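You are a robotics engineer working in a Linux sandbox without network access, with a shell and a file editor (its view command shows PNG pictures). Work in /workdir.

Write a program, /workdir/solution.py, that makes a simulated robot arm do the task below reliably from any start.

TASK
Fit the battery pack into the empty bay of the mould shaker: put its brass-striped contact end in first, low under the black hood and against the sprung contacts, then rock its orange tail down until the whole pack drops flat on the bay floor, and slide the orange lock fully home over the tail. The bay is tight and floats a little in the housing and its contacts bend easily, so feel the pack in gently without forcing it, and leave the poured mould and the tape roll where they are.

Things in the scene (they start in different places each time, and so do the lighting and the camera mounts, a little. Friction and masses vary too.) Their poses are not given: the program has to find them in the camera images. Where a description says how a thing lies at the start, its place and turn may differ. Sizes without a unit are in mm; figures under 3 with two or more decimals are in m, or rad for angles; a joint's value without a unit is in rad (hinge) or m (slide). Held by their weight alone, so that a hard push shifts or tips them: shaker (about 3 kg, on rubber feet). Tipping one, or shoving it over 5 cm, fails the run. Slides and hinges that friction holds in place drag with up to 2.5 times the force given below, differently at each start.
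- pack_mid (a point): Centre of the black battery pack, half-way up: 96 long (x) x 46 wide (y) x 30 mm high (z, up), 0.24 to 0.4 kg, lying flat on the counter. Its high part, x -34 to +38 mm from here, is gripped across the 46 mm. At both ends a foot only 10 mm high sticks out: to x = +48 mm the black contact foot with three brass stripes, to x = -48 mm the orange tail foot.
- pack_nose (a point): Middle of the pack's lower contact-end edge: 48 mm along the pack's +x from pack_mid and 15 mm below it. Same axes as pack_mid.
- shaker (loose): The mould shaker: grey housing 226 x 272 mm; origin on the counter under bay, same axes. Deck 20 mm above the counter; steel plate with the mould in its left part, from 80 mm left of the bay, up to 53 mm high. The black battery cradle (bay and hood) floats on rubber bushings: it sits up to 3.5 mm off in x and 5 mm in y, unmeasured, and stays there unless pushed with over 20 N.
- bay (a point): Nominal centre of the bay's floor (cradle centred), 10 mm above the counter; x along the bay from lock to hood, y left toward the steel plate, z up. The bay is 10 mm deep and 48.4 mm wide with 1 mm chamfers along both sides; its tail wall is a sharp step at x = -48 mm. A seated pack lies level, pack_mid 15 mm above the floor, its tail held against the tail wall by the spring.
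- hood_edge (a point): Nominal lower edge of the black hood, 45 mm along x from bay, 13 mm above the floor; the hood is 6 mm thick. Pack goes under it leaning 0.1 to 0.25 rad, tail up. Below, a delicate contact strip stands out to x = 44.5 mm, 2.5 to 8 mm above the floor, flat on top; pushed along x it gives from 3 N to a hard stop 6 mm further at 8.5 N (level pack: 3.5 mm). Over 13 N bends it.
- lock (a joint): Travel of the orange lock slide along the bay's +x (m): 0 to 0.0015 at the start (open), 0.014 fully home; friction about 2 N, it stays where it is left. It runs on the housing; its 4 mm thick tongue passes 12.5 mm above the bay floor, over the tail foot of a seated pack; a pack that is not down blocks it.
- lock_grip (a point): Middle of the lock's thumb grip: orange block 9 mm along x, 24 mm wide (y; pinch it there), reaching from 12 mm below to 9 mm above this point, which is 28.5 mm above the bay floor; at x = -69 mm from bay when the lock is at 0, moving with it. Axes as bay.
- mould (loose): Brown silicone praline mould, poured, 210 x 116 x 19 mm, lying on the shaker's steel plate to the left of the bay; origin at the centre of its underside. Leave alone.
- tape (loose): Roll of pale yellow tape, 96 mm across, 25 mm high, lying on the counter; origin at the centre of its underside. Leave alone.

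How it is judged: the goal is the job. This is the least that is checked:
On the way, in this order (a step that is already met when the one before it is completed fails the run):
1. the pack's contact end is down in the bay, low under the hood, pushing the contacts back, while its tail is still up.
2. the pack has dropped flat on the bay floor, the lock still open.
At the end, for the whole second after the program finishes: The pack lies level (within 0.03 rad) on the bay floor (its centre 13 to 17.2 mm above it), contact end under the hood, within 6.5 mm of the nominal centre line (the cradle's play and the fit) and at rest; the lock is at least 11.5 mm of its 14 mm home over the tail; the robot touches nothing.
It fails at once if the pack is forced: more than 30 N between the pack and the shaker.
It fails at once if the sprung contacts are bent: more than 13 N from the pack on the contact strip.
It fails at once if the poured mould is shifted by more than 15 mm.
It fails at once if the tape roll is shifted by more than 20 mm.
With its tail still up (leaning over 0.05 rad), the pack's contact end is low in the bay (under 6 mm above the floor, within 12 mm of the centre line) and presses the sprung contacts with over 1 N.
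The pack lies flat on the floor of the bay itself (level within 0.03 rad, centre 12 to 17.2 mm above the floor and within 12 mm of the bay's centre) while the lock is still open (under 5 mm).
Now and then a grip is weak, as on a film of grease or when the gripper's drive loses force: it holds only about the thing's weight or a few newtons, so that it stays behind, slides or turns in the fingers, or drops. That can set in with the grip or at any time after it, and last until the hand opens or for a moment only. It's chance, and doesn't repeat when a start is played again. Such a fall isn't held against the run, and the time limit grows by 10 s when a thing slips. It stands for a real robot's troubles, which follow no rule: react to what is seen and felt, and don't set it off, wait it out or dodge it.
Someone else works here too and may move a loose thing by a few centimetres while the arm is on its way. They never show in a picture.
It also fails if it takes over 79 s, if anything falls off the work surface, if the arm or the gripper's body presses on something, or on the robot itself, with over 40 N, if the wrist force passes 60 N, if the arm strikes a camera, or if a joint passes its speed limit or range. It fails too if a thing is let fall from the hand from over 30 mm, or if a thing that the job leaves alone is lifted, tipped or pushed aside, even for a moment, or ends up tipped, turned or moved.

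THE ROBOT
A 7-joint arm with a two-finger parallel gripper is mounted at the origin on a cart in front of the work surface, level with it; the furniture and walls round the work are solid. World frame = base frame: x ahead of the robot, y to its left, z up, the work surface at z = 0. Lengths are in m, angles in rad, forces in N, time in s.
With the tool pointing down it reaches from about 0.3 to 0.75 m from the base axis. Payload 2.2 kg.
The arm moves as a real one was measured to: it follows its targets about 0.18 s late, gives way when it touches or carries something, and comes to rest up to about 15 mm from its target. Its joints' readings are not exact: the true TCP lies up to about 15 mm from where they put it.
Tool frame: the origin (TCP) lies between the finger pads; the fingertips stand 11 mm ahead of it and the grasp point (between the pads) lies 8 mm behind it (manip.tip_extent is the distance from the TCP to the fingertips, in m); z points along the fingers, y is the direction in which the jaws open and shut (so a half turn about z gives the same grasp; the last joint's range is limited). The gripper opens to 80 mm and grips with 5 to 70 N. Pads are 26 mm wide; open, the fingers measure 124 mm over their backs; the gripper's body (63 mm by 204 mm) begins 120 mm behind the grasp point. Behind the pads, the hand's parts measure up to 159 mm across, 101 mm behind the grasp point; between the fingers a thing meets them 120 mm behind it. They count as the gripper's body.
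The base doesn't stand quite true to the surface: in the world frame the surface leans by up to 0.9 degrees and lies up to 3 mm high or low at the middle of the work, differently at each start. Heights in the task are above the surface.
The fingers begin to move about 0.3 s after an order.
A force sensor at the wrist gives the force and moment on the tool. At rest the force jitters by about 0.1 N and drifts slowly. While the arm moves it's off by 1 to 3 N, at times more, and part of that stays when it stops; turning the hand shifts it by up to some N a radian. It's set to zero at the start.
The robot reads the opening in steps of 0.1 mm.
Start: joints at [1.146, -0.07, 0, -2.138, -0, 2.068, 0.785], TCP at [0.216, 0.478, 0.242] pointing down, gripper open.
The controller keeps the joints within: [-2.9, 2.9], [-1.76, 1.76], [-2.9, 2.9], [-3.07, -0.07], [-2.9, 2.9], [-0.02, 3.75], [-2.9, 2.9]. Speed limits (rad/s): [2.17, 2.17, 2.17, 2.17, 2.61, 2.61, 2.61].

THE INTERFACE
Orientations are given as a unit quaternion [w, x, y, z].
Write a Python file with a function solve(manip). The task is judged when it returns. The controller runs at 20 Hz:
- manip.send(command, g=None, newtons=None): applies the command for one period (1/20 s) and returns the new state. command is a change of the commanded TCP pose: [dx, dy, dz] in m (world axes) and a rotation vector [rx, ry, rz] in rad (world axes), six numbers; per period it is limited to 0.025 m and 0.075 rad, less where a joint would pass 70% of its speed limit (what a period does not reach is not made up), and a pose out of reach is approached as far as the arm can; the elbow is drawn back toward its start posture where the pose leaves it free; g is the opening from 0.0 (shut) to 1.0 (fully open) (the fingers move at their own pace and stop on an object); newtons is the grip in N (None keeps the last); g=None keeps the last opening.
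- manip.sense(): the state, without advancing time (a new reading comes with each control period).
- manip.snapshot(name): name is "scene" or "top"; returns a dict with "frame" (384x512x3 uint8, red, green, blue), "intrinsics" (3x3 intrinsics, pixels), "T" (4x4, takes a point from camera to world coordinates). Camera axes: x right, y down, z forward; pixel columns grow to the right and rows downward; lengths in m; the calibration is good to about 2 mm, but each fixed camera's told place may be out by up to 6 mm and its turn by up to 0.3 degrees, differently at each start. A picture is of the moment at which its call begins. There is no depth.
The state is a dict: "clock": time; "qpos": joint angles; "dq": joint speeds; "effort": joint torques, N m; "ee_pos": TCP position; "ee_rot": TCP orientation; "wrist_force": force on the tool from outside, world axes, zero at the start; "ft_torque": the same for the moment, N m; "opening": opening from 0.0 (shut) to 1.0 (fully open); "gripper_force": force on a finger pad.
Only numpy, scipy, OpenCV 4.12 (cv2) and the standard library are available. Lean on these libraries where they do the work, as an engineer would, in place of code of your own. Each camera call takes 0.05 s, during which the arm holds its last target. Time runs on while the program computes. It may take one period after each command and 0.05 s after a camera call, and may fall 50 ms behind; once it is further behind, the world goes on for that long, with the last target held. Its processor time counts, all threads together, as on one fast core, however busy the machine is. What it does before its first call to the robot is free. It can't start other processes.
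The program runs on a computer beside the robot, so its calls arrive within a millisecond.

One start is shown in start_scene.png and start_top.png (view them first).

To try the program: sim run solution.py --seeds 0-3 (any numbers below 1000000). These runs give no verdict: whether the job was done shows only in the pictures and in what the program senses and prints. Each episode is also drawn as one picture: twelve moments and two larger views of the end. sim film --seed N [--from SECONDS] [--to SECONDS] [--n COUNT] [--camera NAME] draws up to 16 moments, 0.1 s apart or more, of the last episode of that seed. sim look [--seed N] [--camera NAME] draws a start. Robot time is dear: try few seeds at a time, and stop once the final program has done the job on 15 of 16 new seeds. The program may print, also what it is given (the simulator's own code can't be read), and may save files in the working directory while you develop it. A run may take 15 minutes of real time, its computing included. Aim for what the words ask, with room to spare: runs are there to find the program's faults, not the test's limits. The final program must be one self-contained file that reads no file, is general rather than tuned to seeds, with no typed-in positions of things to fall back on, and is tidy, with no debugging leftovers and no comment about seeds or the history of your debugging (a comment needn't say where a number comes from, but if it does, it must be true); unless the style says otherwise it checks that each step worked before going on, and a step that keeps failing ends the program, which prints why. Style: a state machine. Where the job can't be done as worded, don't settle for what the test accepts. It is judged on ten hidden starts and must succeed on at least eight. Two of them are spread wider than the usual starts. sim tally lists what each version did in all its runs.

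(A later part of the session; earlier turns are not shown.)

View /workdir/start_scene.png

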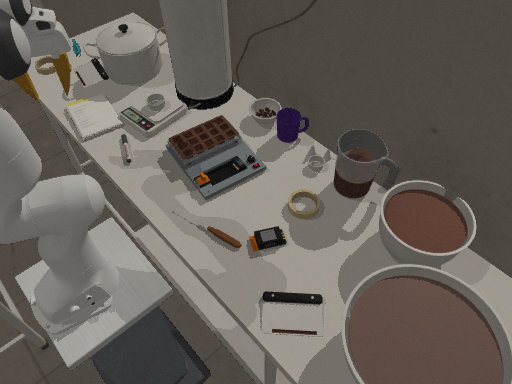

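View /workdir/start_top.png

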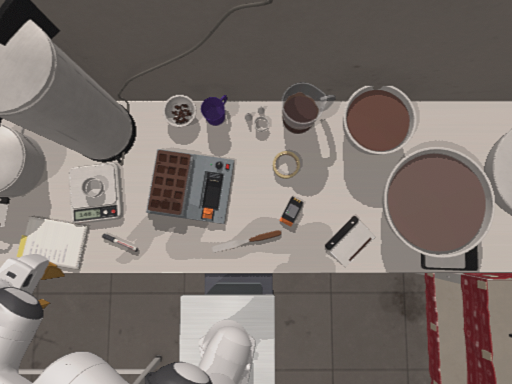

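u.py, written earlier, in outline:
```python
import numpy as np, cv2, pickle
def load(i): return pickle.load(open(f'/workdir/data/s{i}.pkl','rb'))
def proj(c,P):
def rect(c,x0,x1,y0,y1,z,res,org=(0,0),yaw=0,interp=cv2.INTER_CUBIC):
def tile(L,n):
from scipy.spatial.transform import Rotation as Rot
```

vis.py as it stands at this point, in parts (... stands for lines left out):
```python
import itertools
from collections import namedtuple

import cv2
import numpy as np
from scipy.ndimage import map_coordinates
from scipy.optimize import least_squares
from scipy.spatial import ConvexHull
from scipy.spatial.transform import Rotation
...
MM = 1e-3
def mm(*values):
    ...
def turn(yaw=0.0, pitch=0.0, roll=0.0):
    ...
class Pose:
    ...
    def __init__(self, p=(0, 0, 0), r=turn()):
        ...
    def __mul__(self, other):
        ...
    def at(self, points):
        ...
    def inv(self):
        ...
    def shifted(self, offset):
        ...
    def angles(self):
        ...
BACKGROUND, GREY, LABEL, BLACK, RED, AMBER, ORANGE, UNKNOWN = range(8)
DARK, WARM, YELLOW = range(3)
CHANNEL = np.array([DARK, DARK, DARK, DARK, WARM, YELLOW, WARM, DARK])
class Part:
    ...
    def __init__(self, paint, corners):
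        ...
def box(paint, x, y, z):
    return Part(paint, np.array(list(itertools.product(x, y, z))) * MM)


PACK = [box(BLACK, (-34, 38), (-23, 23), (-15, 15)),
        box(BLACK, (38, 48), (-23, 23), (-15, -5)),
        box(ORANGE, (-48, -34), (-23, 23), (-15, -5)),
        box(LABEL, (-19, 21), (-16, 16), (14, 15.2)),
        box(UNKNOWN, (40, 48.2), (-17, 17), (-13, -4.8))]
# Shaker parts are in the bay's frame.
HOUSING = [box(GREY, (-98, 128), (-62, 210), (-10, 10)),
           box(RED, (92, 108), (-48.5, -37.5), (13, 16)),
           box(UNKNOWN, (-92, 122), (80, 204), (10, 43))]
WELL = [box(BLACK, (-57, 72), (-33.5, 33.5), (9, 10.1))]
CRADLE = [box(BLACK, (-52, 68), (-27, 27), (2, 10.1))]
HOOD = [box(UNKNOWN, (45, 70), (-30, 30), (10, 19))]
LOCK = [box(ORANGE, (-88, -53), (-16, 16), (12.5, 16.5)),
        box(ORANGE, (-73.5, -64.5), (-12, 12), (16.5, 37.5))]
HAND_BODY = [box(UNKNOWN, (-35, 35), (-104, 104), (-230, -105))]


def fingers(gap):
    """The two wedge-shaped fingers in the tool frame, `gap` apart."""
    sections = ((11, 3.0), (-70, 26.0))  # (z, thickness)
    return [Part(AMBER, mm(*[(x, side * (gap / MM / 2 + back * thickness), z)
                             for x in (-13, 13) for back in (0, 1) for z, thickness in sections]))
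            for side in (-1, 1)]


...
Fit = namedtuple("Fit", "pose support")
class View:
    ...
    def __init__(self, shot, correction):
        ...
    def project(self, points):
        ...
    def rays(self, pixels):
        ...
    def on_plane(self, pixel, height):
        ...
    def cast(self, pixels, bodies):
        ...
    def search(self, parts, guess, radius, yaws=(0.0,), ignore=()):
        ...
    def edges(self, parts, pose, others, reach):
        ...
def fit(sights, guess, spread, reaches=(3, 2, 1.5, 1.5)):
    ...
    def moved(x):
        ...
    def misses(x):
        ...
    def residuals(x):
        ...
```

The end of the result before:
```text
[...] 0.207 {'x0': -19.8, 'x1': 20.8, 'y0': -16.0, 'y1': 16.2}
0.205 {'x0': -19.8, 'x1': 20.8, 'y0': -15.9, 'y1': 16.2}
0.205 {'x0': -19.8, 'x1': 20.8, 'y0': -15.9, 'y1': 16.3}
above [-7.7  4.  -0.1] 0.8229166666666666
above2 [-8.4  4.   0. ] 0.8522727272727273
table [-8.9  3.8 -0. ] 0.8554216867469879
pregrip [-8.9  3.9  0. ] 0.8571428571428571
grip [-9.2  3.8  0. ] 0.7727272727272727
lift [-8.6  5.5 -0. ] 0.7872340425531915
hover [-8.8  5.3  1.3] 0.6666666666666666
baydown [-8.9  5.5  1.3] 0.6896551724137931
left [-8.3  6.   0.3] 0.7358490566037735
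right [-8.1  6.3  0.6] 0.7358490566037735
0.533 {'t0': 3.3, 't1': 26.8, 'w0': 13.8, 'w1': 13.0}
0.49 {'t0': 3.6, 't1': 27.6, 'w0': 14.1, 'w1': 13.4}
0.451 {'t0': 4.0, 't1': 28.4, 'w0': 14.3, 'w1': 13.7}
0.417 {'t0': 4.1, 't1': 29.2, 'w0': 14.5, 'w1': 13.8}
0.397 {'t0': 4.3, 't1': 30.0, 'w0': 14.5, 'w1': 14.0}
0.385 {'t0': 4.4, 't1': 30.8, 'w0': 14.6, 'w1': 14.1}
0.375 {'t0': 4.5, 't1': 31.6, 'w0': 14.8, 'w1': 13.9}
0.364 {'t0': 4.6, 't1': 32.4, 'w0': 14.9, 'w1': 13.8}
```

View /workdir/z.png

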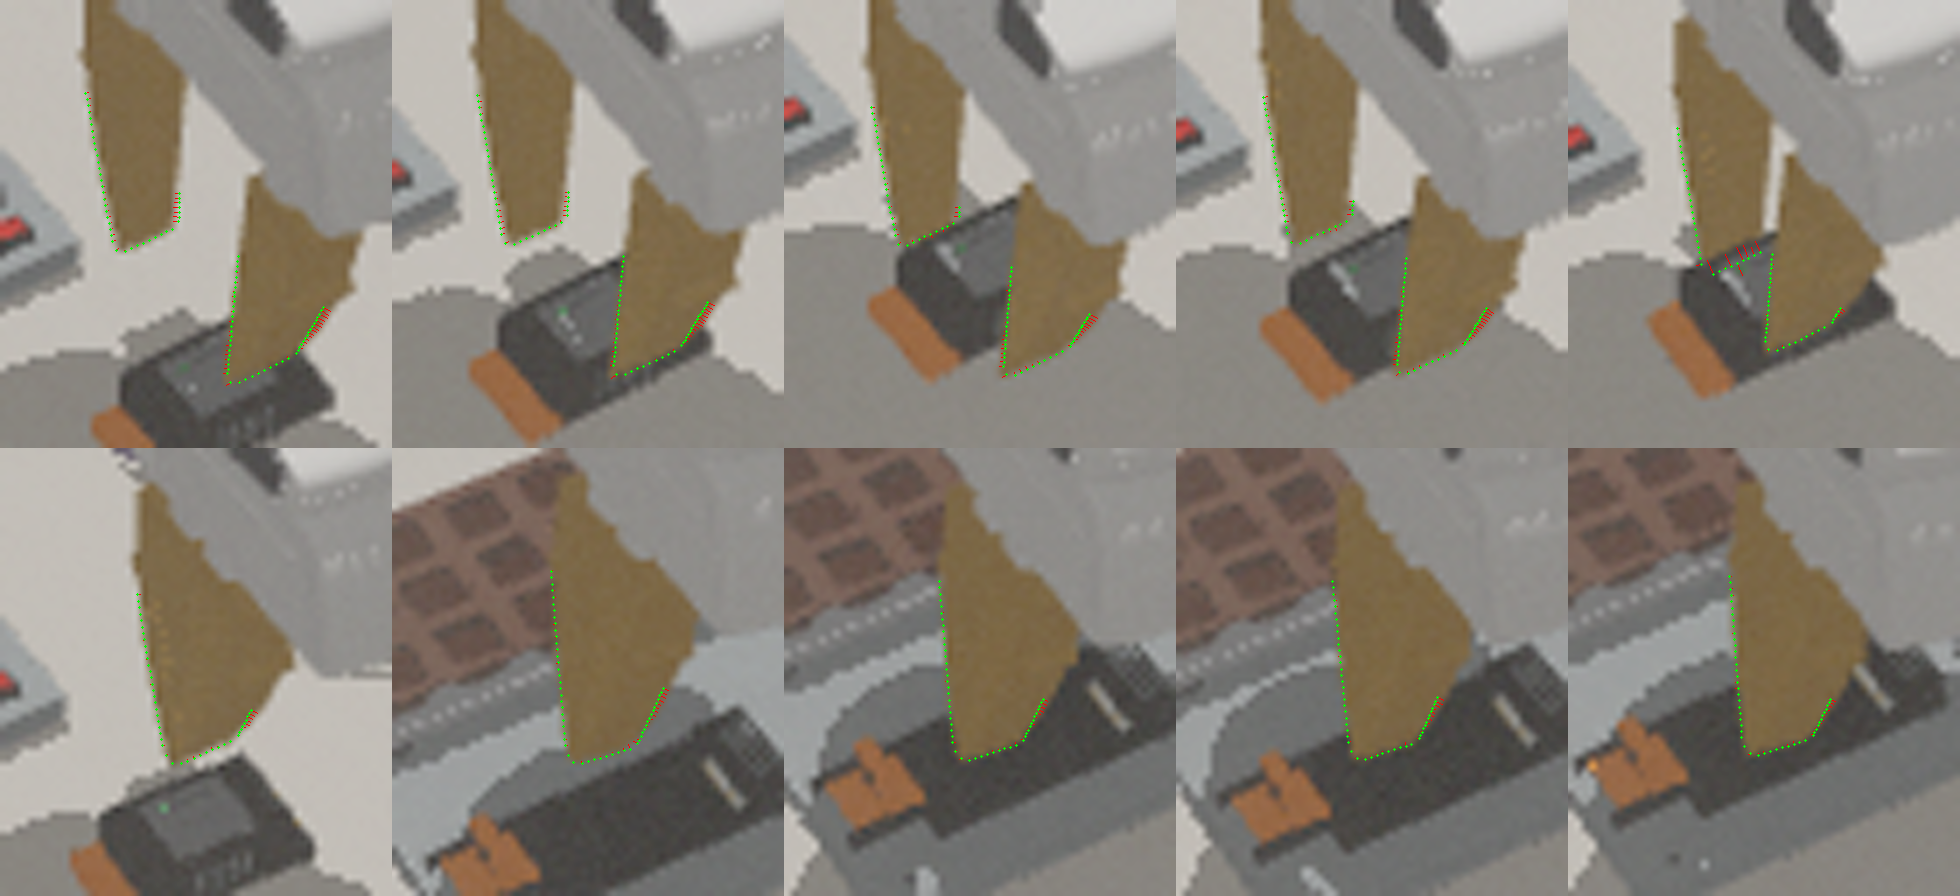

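```bash
cd /workdir; python3 - <<'E'
s=open('vis.py').read()
s=s.replace("box(LABEL, (-19, 21), (-16, 16)","box(LABEL, (-20, 21), (-16, 16)")
s=s.replace("box(GREY, (-98, 128), (-62, 210), (-10, 10))","box(GREY, (-98.5, 127.5), (-62, 210), (-7, 10))")
s=s.replace("box(RED, (92, 108), (-48.5, -37.5), (13, 16))","box(RED, (93.5, 107.5), (-47.5, -37.5), (13, 16.3))")
s=s.replace("(-57, 72), (-33.5, 33.5)","(-59.5, 72), (-32, 32)")
s=s.replace("box(ORANGE, (-88, -53), (-16, 16), (12.5, 16.5))","box(ORANGE, (-86.5, -52), (-16, 16), (14.5, 16.5))").replace("(-73.5, -64.5), (-12, 12)","(-72.8, -63.8), (-12, 12)")
s=s.replace("(-35, 35), (-104, 104), (-230, -105)","(-32, 32), (-102, 102), (-230, -115)")
s=s.replace("((11, 3.0), (-70, 26.0))","((11, 4.5), (-70, 35.0))").replace("for x in (-13, 13)","for x in (-14.5, 14.5)")
open('vis.py','w').write(s)
E
cat > ctl.py <<'E'


# ---------------------------------------------------------------- arm

DT = 0.05
MAX_OPENING = 80 * MM
X, Y, Z = range(3)


class Setback(Exception):
    """A step did not work; names the state that recovers from it."""

    def __init__(self, reason, state):
        super().__init__(reason)
        self.state = state


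def between(a, b):
    """Shift and rotation vector from pose a to pose b, in world axes."""
    return np.append(b.p - a.p, (b.r * a.r.inv()).as_rotvec())


def nudged(pose, step):
    return Pose(pose.p + step[:3], Rotation.from_rotvec(step[3:]) * pose.r)


def ease(share):
    share = np.clip(share, 0, 1)
    return share * share * (3 - 2 * share)


class Arm:
    """Position and force control on top of the soft, sticky arm.

    Poses are in the cameras' frame: `offset` is what has to be added to the
    TCP position that the robot reports.
    """

    def __init__(self, manip):
        self.manip = manip
        self.state = manip.sense()
        self.offset = np.zeros(3)
        self.command = self.hand
        self.goal = self.expected = self.hand
        self.trim, self.error, self.zero = np.zeros(6), np.zeros(6), np.zeros(6)
        self.wrenches = deque([np.zeros(6)], maxlen=20)
        self.jaws = (1.0, 20.0)
        self.watch = None

    @property
    def hand(self):
        return Pose(self.state["ee_pos"] + self.offset,
                    Rotation.from_quat(np.roll(self.state["ee_rot"], -1)))

    @property
    def gap(self):
        return self.state["opening"] * MAX_OPENING

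    def wrench(self, periods=2):
        return np.mean(list(self.wrenches)[-periods:], axis=0) - self.zero

    def force(self, frame, periods=2):
        """Force that the hand puts on its surroundings, along the frame's axes."""
        return -frame.r.inv().apply(self.wrench(periods)[:3])

    def tare(self):
        self.zero = self.zero + self.wrench(6)

    def recalibrate(self, shift):
        """The hand has turned out to be `shift` away from where it was taken to be."""
        self.offset = self.offset + shift
        self.command, self.goal, self.expected = (
            pose.shifted(shift) for pose in (self.command, self.goal, self.expected))

    def set_jaws(self, gap, newtons):
        self.jaws = (gap / MAX_OPENING, newtons)

    def step(self, goal, soft=np.zeros((3, 3))):
        """One period toward `goal`; position errors are not corrected along the axes in `soft`."""
        self.expected = nudged(self.expected, 0.27 * between(self.expected, self.goal))
        speed = np.linalg.norm(between(self.expected, self.goal)[:3])
        self.goal = goal
        error = between(self.hand, self.expected)
        change = 0.6 * (error - self.error) + 0.15 * error / (1 + (speed / 0.01) ** 2)
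        change[:3] -= soft @ change[:3]
        self.error = error
        self.trim = np.clip(self.trim + change, -np.repeat([0.02, 0.06], 3), np.repeat([0.02, 0.06], 3))
        delta = between(self.command, nudged(goal, self.trim))
        delta /= max(1, np.linalg.norm(delta[:3]) / 0.025, np.linalg.norm(delta[3:]) / 0.075)
        self.command = nudged(self.command, delta)
        self.state = self.manip.send(delta, *self.jaws)
        self.wrenches.append(np.append(self.state["wrist_force"], self.state["ft_torque"]))
        if self.watch:
            self.watch()

    def relax(self):
        """Take the present pose as the goal and drop any push."""
        self.goal = self.expected = self.hand
        self.trim[:3], self.error = 0, np.zeros(6)

    def hold(self, seconds):
        for _ in range(round(seconds / DT)):
            self.step(self.goal)

    def move(self, goal, speed=0.25, via=None, limit=15.0):
        """Smooth move, bent toward `via`; stops if it runs into something."""
        start, whole = self.goal, between(self.goal, goal)
        bend = np.zeros(3) if via is None else 2 * via - start.p - goal.p
        length = np.linalg.norm(whole[:3]) + 0.3 * np.linalg.norm(bend)
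        periods = int(max(length / speed, np.linalg.norm(whole[3:]) / 0.7, 3 * np.sqrt(length), 0.2) / DT)
        before = self.wrench(3)[:3]
        for k in range(1, periods + 1):
            s = ease(k / periods)
            self.step(nudged(start, s * whole).shifted(s * (1 - s) * bend))
            if np.linalg.norm(self.wrench(3)[:3] - before) > limit:
                self.relax()
                raise Setback("the hand ran into something", "let_go")

    def settle(self, within=1.2 * MM, seconds=1.2):
        for _ in range(round(seconds / DT)):
            self.step(self.goal)
            miss = between(self.hand, self.goal)
            if np.linalg.norm(miss[:3]) < within and np.linalg.norm(miss[3:]) < 12 * within:
                break

    def feel(self, frame, pushes, speed=0.015, pivot=Pose(), attitude=None):
        """One period of pushing with {axis: newtons} along the frame's axes, holding the other axes.

        With an attitude, the hand also turns about `pivot` (a pose in the tool
        frame) so that the pivot takes that attitude in the frame.
        """
        axes, force = frame.r.as_matrix(), self.force(frame)
        goal = self.goal * pivot
        for axis, newtons in pushes.items():
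            goal = goal.shifted(axes[:, axis] * np.clip(0.0045 * (newtons - force[axis]), -speed, speed) * DT)
        if attitude is not None:
            goal = Pose(goal.p, frame.r * attitude)
        soft = axes[:, list(pushes)]
        self.step(goal * pivot.inv(), soft @ soft.T)

    def touch(self, frame, axis, newtons, travel, speed=0.02, also=()):
        """Advance along an axis until it pushes with `newtons`; False if nothing is met within `travel`."""
        direction, start = np.sign(newtons) * frame.r.as_matrix()[:, axis], self.hand.p
        for _ in range(round((travel / speed + 3) / DT)):
            self.feel(frame, {axis: 1.4 * newtons, **dict(also)}, speed)
            if self.force(frame, 3)[axis] / newtons > 1:
                return True
            if (self.hand.p - start) @ direction > travel:
                break
        return False


# ---------------------------------------------------------------- the job

FLIP = turn(roll=np.pi)
NOSE = Pose(mm(48, 0, -15))  # in the pack's frame
GRIP_DEPTH = 16 * MM  # fingertips below the pack's top
GRIP_FORCE = 50.0
LEAN = 0.24
ROLL = -0.1
LANDING = mm(35, -6, 0)
PUSH = 9.5
FLAT = np.array([0.01, 0.01, 0, 0, 0, 0.1])
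ALL_ROUND = np.arange(-np.pi, np.pi, 0.12)
MAX_SETBACKS = 4


class Job:
    """State machine: each state is a method that returns the name of the next."""

    def __init__(self, manip):
        self.manip, self.arm = manip, Arm(manip)
        self.tip = Pose((0, 0, manip.tip_extent), FLIP)  # fingertips in the tool frame, z up
        self.home = self.arm.hand
        self.scene_correction = np.zeros(3)
        self.bay = self.cradle_y = self.pack = self.held = None

    def run(self):
        state, setbacks = "find_shaker", Counter()
        while state != "done":
            try:
                state = getattr(self, state)()
            except Setback as setback:
                print(f"{self.arm.state['clock']:.1f} s, {state}: {setback}")
                setbacks[state] += 1
                if setbacks[state] >= MAX_SETBACKS:
                    print(f"Giving up: step '{state}' keeps failing.")
                    return
                state = setback.state
        print(f"Pack seated and locked after {self.arm.state['clock']:.1f} s.")

    # ---- looking

    def look(self, camera="scene"):
        return View(self.manip.snapshot(camera), self.scene_correction * (camera == "scene"))

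    def hand_body(self):
        return fingers(self.arm.gap) + HAND_BODY, self.arm.hand

    def sight_hand(self, view, others, radius, spread):
        """Correct the arm's offset by where the fingers are seen."""
        parts, hand = self.hand_body()
        guess = hand
        if radius:
            seen = view.search(parts, hand, radius).p - hand.p
            ray = (hand.p - view.origin) / np.linalg.norm(hand.p - view.origin)
            guess = hand.shifted(seen - ray * (seen @ ray))
        found = fit([(view, parts, others)], guess, np.append(spread, [0, 0, 0]))
        DBG('hand', found.pose.p - hand.p, found.support)
        if found.support > 0.5:
            self.arm.recalibrate(found.pose.p - hand.p)
        return found.support > 0.5

    def track_shaker(self, view, others):
        """Follow the shaker if it has been moved; True if it has."""
        parts = WELL + LOCK + HOUSING + HOOD
        found = fit([(view, parts, others)], self.bay, FLAT, (2, 1.5))
        if found.support < 0.6:
            guess = view.search(WELL + LOCK + SWITCH, self.bay, 0.08, np.arange(-0.4, 0.41, 0.08))
            found = max(found, fit([(view, parts, others)], guess, FLAT), key=lambda f: f.support)
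        change = between(self.bay, found.pose)
        DBG('shaker', change[:3], change[5], found.support)
        if found.support < 0.4:
            raise Setback("the shaker is not to be seen", "let_go")
        moved = np.linalg.norm(change[:3]) > 3 * MM or abs(change[5]) > 0.02
        if moved:
            self.bay = found.pose
        return moved

    def track_pack(self, view):
        """Follow the lying pack if it has been moved; returns how far it went."""
        sights = [(view, PACK, [self.hand_body(), (LOCK, self.bay)])]
        found = fit(sights, self.pack, FLAT, (2, 1.5))
        if found.support < 0.7:
            guess = view.search(PACK, self.pack, 0.08, np.arange(-0.6, 0.61, 0.12), [(LOCK, self.bay)])
            found = max(found, fit(sights, guess, FLAT), key=lambda f: f.support)
        DBG('pack', found.pose.p - self.pack.p, between(self.pack, found.pose)[5], found.support)
        if found.support < 0.5:
            raise Setback("the pack is not where it was", "let_go")
        distance = np.linalg.norm(found.pose.p - self.pack.p)
        self.pack = found.pose
        return distance

    def sight_held_pack(self, view):
        """Measure how the pack sits between the pads."""
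        pack = self.arm.hand * self.held
        sights = [(view, PACK, [self.hand_body(), (LOCK, self.bay)])]
        spread = [0.005, 0.001, 0.005, 0, 0.1, 0]
        found = fit(sights, pack, spread)
        DBG('held', (pack.inv() * found.pose).p, (pack.inv() * found.pose).angles(), found.support)
        return found

    # ---- bookkeeping while the pack is held

    @property
    def cradle(self):
        return self.bay * Pose((0, self.cradle_y, 0))

    @property
    def nose(self):
        """The held pack's nose in the cradle's frame."""
        return self.cradle.inv() * self.arm.hand * self.held * NOSE

    def hand_for_nose(self, place, attitude):
        return self.cradle * Pose(place, attitude) * (self.held * NOSE).inv()

    def watch_grip(self):
        if self.arm.gap < 38 * MM:
            raise Setback("the pack slipped out of the fingers", "let_go")

    # ---- states

    def find_shaker(self):
        top, scene = self.look("top"), self.look()
        guess = top.search(CRADLE + LOCK + SWITCH, Pose((0.5, 0, 0.01)), 0.35, ALL_ROUND)
        guess = fit([(top, CRADLE + LOCK + HOUSING, [])], guess, FLAT).pose
        above = fit([(top, LOCK + HOUSING, [(CRADLE, guess)])], guess, FLAT)
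        guess = scene.search(WELL + LOCK + SWITCH, above.pose, 0.03)
        aside = fit([(scene, WELL + LOCK + HOUSING + HOOD, [])], guess, FLAT)
        if min(above.support, aside.support) < 0.45:
            raise Setback("the shaker was not found", "find_shaker")
        self.scene_correction = above.pose.p - aside.pose.p
        self.bay = nudged(above.pose, between(above.pose, aside.pose) * [0, 0, 0, 0, 0, 0.5])
        cradle = fit([(top, CRADLE, [(LOCK + HOUSING, above.pose)])], above.pose, [0, 0.005, 0, 0, 0, 0])
        self.cradle_y = np.clip((above.pose.inv() * cradle.pose).p[Y], -5 * MM, 5 * MM)
        DBG('bay', self.bay.p, self.bay.angles()[0], self.cradle_y, above.support, aside.support)
        return "find_pack"

    def find_pack(self):
        top, scene = self.look("top"), self.look()
        self.track_shaker(scene, [])
        lock = [(LOCK, self.bay)]
        guess = top.search(PACK, Pose((0.5, -0.1, 0.015)), 0.4, ALL_ROUND, lock)
        guess = fit([(top, PACK, lock)], guess, FLAT).pose
        sights = [(top, PACK, lock), (scene, PACK, lock)]
        found = fit(sights, guess, [0.01, 0.01, 0.005, 0, 0, 0.1])
        DBG('found', found.pose.p, found.pose.angles(), found.support)
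        if found.support < 0.45:
            raise Setback("the pack was not found", "find_pack")
        self.pack = found.pose
        return "approach"

    def over_pack(self, height):
        """Hand pose with the fingertips `height` above the middle of the pack's top."""
        return self.pack * Pose((2 * MM, 0, 15 * MM + height)) * self.tip.inv()

    def approach(self):
        arm = self.arm
        arm.set_jaws(0, 20)
        goal = self.over_pack(35 * MM)
        arm.move(goal, 0.35, via=np.append(goal.p[:2], max(arm.hand.p[Z], goal.p[Z])))
        for _ in range(3):
            arm.hold(0.35)
            view = self.look()
            if not self.sight_hand(view, [], 0.03, mm(6, 6, 6)):
                raise Setback("the fingers are not to be seen", "let_go")
            if self.track_pack(view) < 8 * MM:
                return "touch_pack"
            arm.move(self.over_pack(35 * MM))
        raise Setback("the pack does not stay put", "let_go")

    def touch_pack(self):
        """Touch the pack's top with shut fingers, which settles the hand's true height."""
        arm = self.arm
        arm.tare()
        arm.move(self.over_pack(14 * MM), limit=6)
        if not arm.touch(self.pack, Z, -3.0, 35 * MM):
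            arm.relax()
            raise Setback("no pack under the fingers", "let_go")
        height = (self.pack.inv() * arm.hand * self.tip).p[Z] - 15 * MM
        DBG('touch', height)
        arm.recalibrate(self.pack.r.apply([0, 0, -height]))
        view = self.look()
        self.sight_hand(view, [], 0, mm(6, 6, 0))
        distance = self.track_pack(view)
        DBG('offset', arm.offset)
        arm.relax()
        if distance > 8 * MM:
            arm.move(arm.goal.shifted(mm(0, 0, 30)))
            raise Setback("the pack has moved", "approach")
        return "grasp"

    def grasp(self):
        arm = self.arm
        arm.set_jaws(64 * MM, 20)
        arm.move(self.over_pack(4 * MM))
        for _ in range(30):
            if arm.gap < 60 * MM:
                arm.hold(DT)
        arm.move(self.over_pack(-GRIP_DEPTH), limit=7)
        arm.settle()
        arm.tare()
        arm.set_jaws(0, GRIP_FORCE)
        for _ in range(25):
            if arm.state["gripper_force"] < 0.8 * GRIP_FORCE:
                arm.hold(DT)
        arm.hold(0.2)
        if not 40 * MM < arm.gap < 49 * MM:
            raise Setback("the fingers did not close on the pack", "let_go")
        if arm.state["gripper_force"] < 0.6 * GRIP_FORCE:
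            raise Setback("the grip is weak", "regrip")
        held = arm.hand.inv() * self.pack
        self.held = Pose(held.p * [1, 0, 1], FLIP * turn(pitch=Pose(r=FLIP * held.r).angles()[1]))
        DBG('inhand', held.p, (FLIP * held.r).as_rotvec(), arm.gap)
        return "lift"

    def regrip(self):
        self.arm.set_jaws(64 * MM, 20)
        self.arm.hold(0.8)
        self.track_pack(self.look())
        return "grasp"

    def lift(self):
        arm = self.arm
        arm.watch = self.watch_grip
        arm.move(arm.goal.shifted(mm(0, 0, 50)))
        DBG('weight', arm.wrench(5))
        return "carry"

    def carry(self):
        arm = self.arm
        attitude = turn(0, LEAN, ROLL)
        for _ in range(3):
            arm.move(self.hand_for_nose(LANDING + mm(0, 0, 48), attitude), 0.2)
            arm.hold(0.3)
            view = self.look()
            if not self.track_shaker(view, [self.hand_body(), (PACK, arm.hand * self.held)]):
                break
        self.sight_hand(view, [(PACK, arm.hand * self.held)], 0, mm(3, 3, 3))
        self.sight_held_pack(view)
        arm.move(self.hand_for_nose(LANDING + mm(0, 0, 24), attitude))
        arm.settle()
        arm.hold(0.2)
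        arm.tare()
        return "land"

    def land(self):
        """Dip the nose's left corner into the bay, slide it to the left wall and let it drop in."""
        arm, bay, pivot = self.arm, self.cradle, self.held * NOSE
        if not arm.touch(bay, Z, -2.5, 35 * MM):
            raise Setback("nothing under the pack", "let_go")
        DBG('first', self.nose.p, self.nose.angles())
        view = self.look()
        self.sight_held_pack(view)
        arm.touch(bay, Y, 3.5, 18 * MM, 0.012, also={Z: -3.5})
        DBG('wall', self.nose.p, self.nose.angles())
        for k in range(16):
            arm.feel(bay, {Y: 1.0, Z: -3.5}, pivot=pivot, attitude=turn(0, LEAN, ROLL * (1 - ease(k / 10))))
        DBG('floor', self.nose.p, self.nose.angles())
        self.sight_held_pack(self.look())
        if self.nose.p[Z] > 5 * MM:
            raise Setback("the nose did not drop into the bay", "done")
        return "press"

    def press(self):
        arm, bay, pivot = self.arm, self.cradle, self.held * NOSE
        for k in range(120):
            arm.feel(bay, {X: PUSH, Y: 0, Z: -2.0}, 0.012, pivot, turn(0, LEAN - 0.04 * ease(k / 15)))
            if arm.force(bay, 4)[X] > PUSH - 0.6:
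                break
        DBG('pressed', self.nose.p, self.nose.angles())
        self.sight_held_pack(self.look())
        return "rock"

    def rock(self):
        arm, bay, pivot = self.arm, self.cradle, self.held * NOSE
        for pitch in np.append(np.arange(0.2, -0.02, -0.004), np.full(10, -0.02)):
            arm.feel(bay, {X: PUSH, Y: 0, Z: -3.0}, 0.012, pivot, turn(0, pitch))
        DBG('rocked', self.nose.p, self.nose.angles())
        self.sight_held_pack(self.look())
        return "release"

    def release(self):
        arm, bay = self.arm, self.cradle
        for _ in range(24):
            arm.feel(bay, {X: -1.0, Y: 0, Z: -4.0}, 0.025)
        DBG('eased', self.nose.p, self.nose.angles())
        arm.watch = None
        arm.recalibrate(bay.r.apply(self.nose.p * [0, 0, -1]))
        arm.set_jaws(64 * MM, 20)
        arm.relax()
        arm.hold(0.6)
        return "pinch_lock"

    def pinch_lock(self):
        arm = self.arm
        goal = self.bay * Pose(mm(-72, 0, 24)) * self.tip.inv()
        arm.move(goal, via=(arm.hand.p + goal.p) / 2 + mm(0, 0, 10), limit=8)
        arm.settle(2 * MM)
        arm.tare()
        arm.set_jaws(0, 25)
        for _ in range(30):
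            if arm.state["gripper_force"] < 20:
                arm.hold(DT)
        DBG('lockgap', arm.gap)
        return "slide_lock"

    def slide_lock(self):
        arm = self.arm
        start = arm.hand.p
        arm.touch(self.bay, X, 9.0, 22 * MM, 0.015, also={Y: 0})
        DBG('lock', self.bay.r.inv().apply(arm.hand.p - start))
        arm.relax()
        arm.hold(0.2)
        arm.set_jaws(50 * MM, 20)
        arm.hold(0.7)
        arm.move(arm.goal.shifted(mm(0, 0, 90)))
        arm.hold(0.3)
        self.look()
        return "done"

    def let_go(self):
        arm = self.arm
        arm.watch = None
        arm.set_jaws(64 * MM, 20)
        arm.relax()
        arm.hold(0.7)
        arm.move(arm.goal.shifted(mm(0, 0, 60)))
        arm.move(self.home, 0.35, via=np.append(arm.hand.p[:2], self.home.p[Z]))
        return "find_pack"


def solve(manip):
    Job(manip).run()
E
cat > wrap.py <<'E'


import pickle as _pk, hashlib as _hl, time as _tm
_J={}
def DBG(tag,*a):
    f=lambda v:(np.round(v*1e3,1).tolist() if isinstance(v,np.ndarray) else round(float(v),4))
    print('   %.1f'%_J['job'].arm.state['clock'],tag,*[f(v) for v in a])
class _M:
    def __init__(s,m): s.m=m;s.tip_extent=m.tip_extent;s.log=[];s.snaps=[];s.tag='';s.h=None
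    def sense(s): return s.m.sense()
    def info(s):
        j=_J['job'];P=lambda p:None if p is None else (p.p.copy(),p.r.as_quat())
        return dict(tag=s.tag,hand=P(j.arm.hand),cmd=P(j.arm.command),goal=P(j.arm.goal),bay=P(j.bay),cy=j.cradle_y,held=P(j.held),pack=P(j.pack),zero=j.arm.zero.copy(),corr=j.scene_correction.copy())
    def send(s,c,g=None,n=None):
        if 'fault' in _J: g,n=_J['fault'](s,g,n)
        r=s.m.send(c,g,n);s.log.append(dict(r,**s.info()));return r
    def snapshot(s,n):
        r=s.m.snapshot(n)
        if s.h is None: s.h=_hl.md5(np.asarray(r['T']).tobytes()).hexdigest()[:6]
        s.snaps.append(dict(shot=r,name=n,s=_J['job'].arm.state,**s.info()));return r
def solve(manip):
    m=_M(manip);j=_J['job']=Job(m)
    def wrapit(n,f):
        def g(*a): m.tag=n;return f(*a)
        return g
    for n in _STATES: setattr(j,n,wrapit(n,getattr(j,n)))
    try: j.run()
    finally:
        m.tag='end';m.snapshot('scene');print('LOG',m.h)
        _pk.dump((m.log,m.snaps),open(f'/workdir/data/run_{m.h}.pk','wb'))
E
cat > build.sh <<'E'
cat vis.py ctl.py | sed 's/from collections import namedtuple/from collections import Counter, deque, namedtuple/' > lib.py
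python3 - <<'P'
import re
s=open('lib.py').read()
st=re.findall(r'    def (\w+)\(self\):',s.split('# ---- states')[1])
open('dev.py','w').write(s+f'\n_STATES={st}\n'+open('wrap.py').read())
open('solution.py','w').write(''.join(l for l in s.splitlines(True) if 'DBG(' not in l))
open('lib.py','a').write('\nDBG=lambda *a:None\n')
P
E
python3 - <<'E'
s=open('vis.py').read()
s=s.replace("""HOUSING = [box(GREY, (-98.5, 127.5), (-62, 210), (-7, 10)),
           box(RED, (93.5, 107.5), (-47.5, -37.5), (13, 16.3)),
           box(UNKNOWN, (-92, 122), (80, 204), (10, 43))]""","""SWITCH = [box(RED, (93.5, 107.5), (-47.5, -37.5), (13, 16.3))]
HOUSING = SWITCH + [box(GREY, (-98.5, 127.5), (-62, 210), (-7, 10)),
                    box(UNKNOWN, (-92, 122), (80, 204), (10, 43))]""")
open('vis.py','w').write(s)
E
cat > pl.py <<'E'
import sys,glob,os
from lib import *
from u import plot,tile,pickle
def P(x): return Pose(x[0],Rotation.from_quat(x[1]))
def get(h=None):
    f=f'data/run_{h}.pk' if h else max(glob.glob('data/run_*'),key=os.path.getmtime)
    return pickle.load(open(f,'rb'))
if __name__=='__main__':
  log,snaps=get(sys.argv[1] if sys.argv[1]!='-' else None);t0,t1=float(sys.argv[2]),float(sys.argv[3])
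  log=[l for l in log if t0<=l['clock']<=t1];A=lambda k:np.array([l[k] for l in log])
  bay=P(log[-1]['bay'])*Pose((0,log[-1]['cy'],0));Ri=bay.r.inv()
  held=[l['held'] for l in log if l['held']];tool=P(held[-1])*NOSE if held else Pose()
  N=[bay.inv()*P(l['hand'])*tool for l in log]
  n=np.array([x.p for x in N])*1e3;ang=np.array([x.angles()[::-1] for x in N])
  e=np.array([between(P(l['hand']),P(l['goal'])) for l in log])
  F=-Ri.apply(A('wrist_force')-A('zero')[:,:3]);M=Ri.apply(A('ft_torque')-A('zero')[:,3:])
  plot(A('clock'),[('nose x',np.clip(n[:,0],25,62)),('nose y,z',np.clip(n[:,1:],-10,15)),('rpy',np.clip(ang,-.12,.3)),('goal-hand',np.clip(Ri.apply(e[:,:3])*1e3,-15,15)),('rot err',np.clip(e[:,3:],-.03,.03)),('F push',F),('M',M),('g',np.c_[A('opening')*80,A('gripper_force')])],list(A('tag')),H=190)
  L=[]
  for s in snaps:
    if s['name']!='scene' or not t0<=s['s']['clock']<=t1 or s['bay'] is None: continue
    v=View(s['shot'],s['corr']);c=P(s['hand']).p if s['tag'] not in('find_pack','end') else P(s['bay']).p
    u,w=v.project(c).astype(int);u=np.clip(u,40,470);w=np.clip(w,35,340)
    im=cv2.resize(s['shot']['frame'][w-30:w+34,u-40:u+32,::-1],None,fx=6,fy=6,interpolation=cv2.INTER_CUBIC);im=(255*(im/255)**.7).astype(np.uint8)
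    cv2.putText(im,'%s %.1f'%(s['tag'],s['s']['clock']),(3,15),0,.6,(0,255,255));L.append(im)
  if L: cv2.imwrite('z2.png',tile(L,4))
E
sh build.sh; sim run dev.py --seeds 1; python3 pl.py - 0 99
```

```text
seed 1: ran (35.88 s, 0.38 s of it while the program computed)
  peaks (forces smoothed over 0.04 s; joint_speed as a share of its limit): {'wrist_N': 15.06, 'joint_speed': 0.49}
  printed:
       0.0 bay [516.3, -42.9, 10.0] 0.1829 -0.0033 0.9931 0.9704
       0.0 shaker [0.0, -0.0, 0.0] -0.0017 0.9704
       0.0 found [454.5, -353.8, 14.0] [-219.9, 0.0, 0.0] 0.9774
       4.2 hand [2.0, 23.7, 9.5] 0.625
       4.2 pack [0.5, -0.2, 0.0] 0.002 0.9531
       4.9 touch 0.0153
       4.9 hand [-6.2, -10.6, 0.0] 1.0
       4.9 pack [0.3, -0.3, 0.0] -0.0014 1.0
       4.9 offset [-4.2, 13.1, -5.8]
       7.9 inhand [-2.0, -0.4, 10.0] [1.5, 1.7, -0.1] 0.0437
       8.6 weight [180.8, 372.9, -3883.8, -26.2, 11.6, -2.1]
       10.5 shaker [0.5, 0.5, 0.0] -0.0095 0.9178
       10.5 hand [-3.4, 0.9, 0.8] 0.6259
       10.5 held [5.3, -0.0, -0.3] [-0.0, -3.6, -0.0] 0.802
       14.7 first [34.3, -5.9, 7.0] [-0.9, 239.1, -100.7]
       14.7 held [5.8, -0.9, -1.4] [-0.0, 21.5, -0.0] 0.7087
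       16.5 wall [35.3, 0.9, 1.1] [7.0, 242.3, -100.7]
       17.3 floor [33.1, 1.0, -1.4] [-6.1, 229.9, 2.1]
       17.3 held [5.7, -0.8, -0.7] [-0.0, 15.9, -0.0] 0.6875
       22.1 pressed [46.1, 0.6, 0.1] [1.6, 201.5, 1.0]
       22.1 held [4.6, -0.8, -0.9] [0.0, 40.5, 0.0] 0.7407
       25.4 rocked [47.6, 3.4, -0.8] [-0.0, -9.8, 3.7]
       25.4 held [5.6, -1.2, -5.1] [0.0, 83.4, 0.0] 0.6154
       26.7 eased [44.9, 3.7, 0.1] [0.5, -31.6, -2.0]
       29.6 lockgap 0.0211
       32.4 lock [13.9, -0.1, 0.3]
    Pack seated and locked after 34.5 s.
    LOG a16c17
seed 1 drawn, picture: /workdir/pics/film_14_1.png
1 run
```

View /workdir/z.png

View /workdir/z2.png

View /workdir/pics/film_14_1.png

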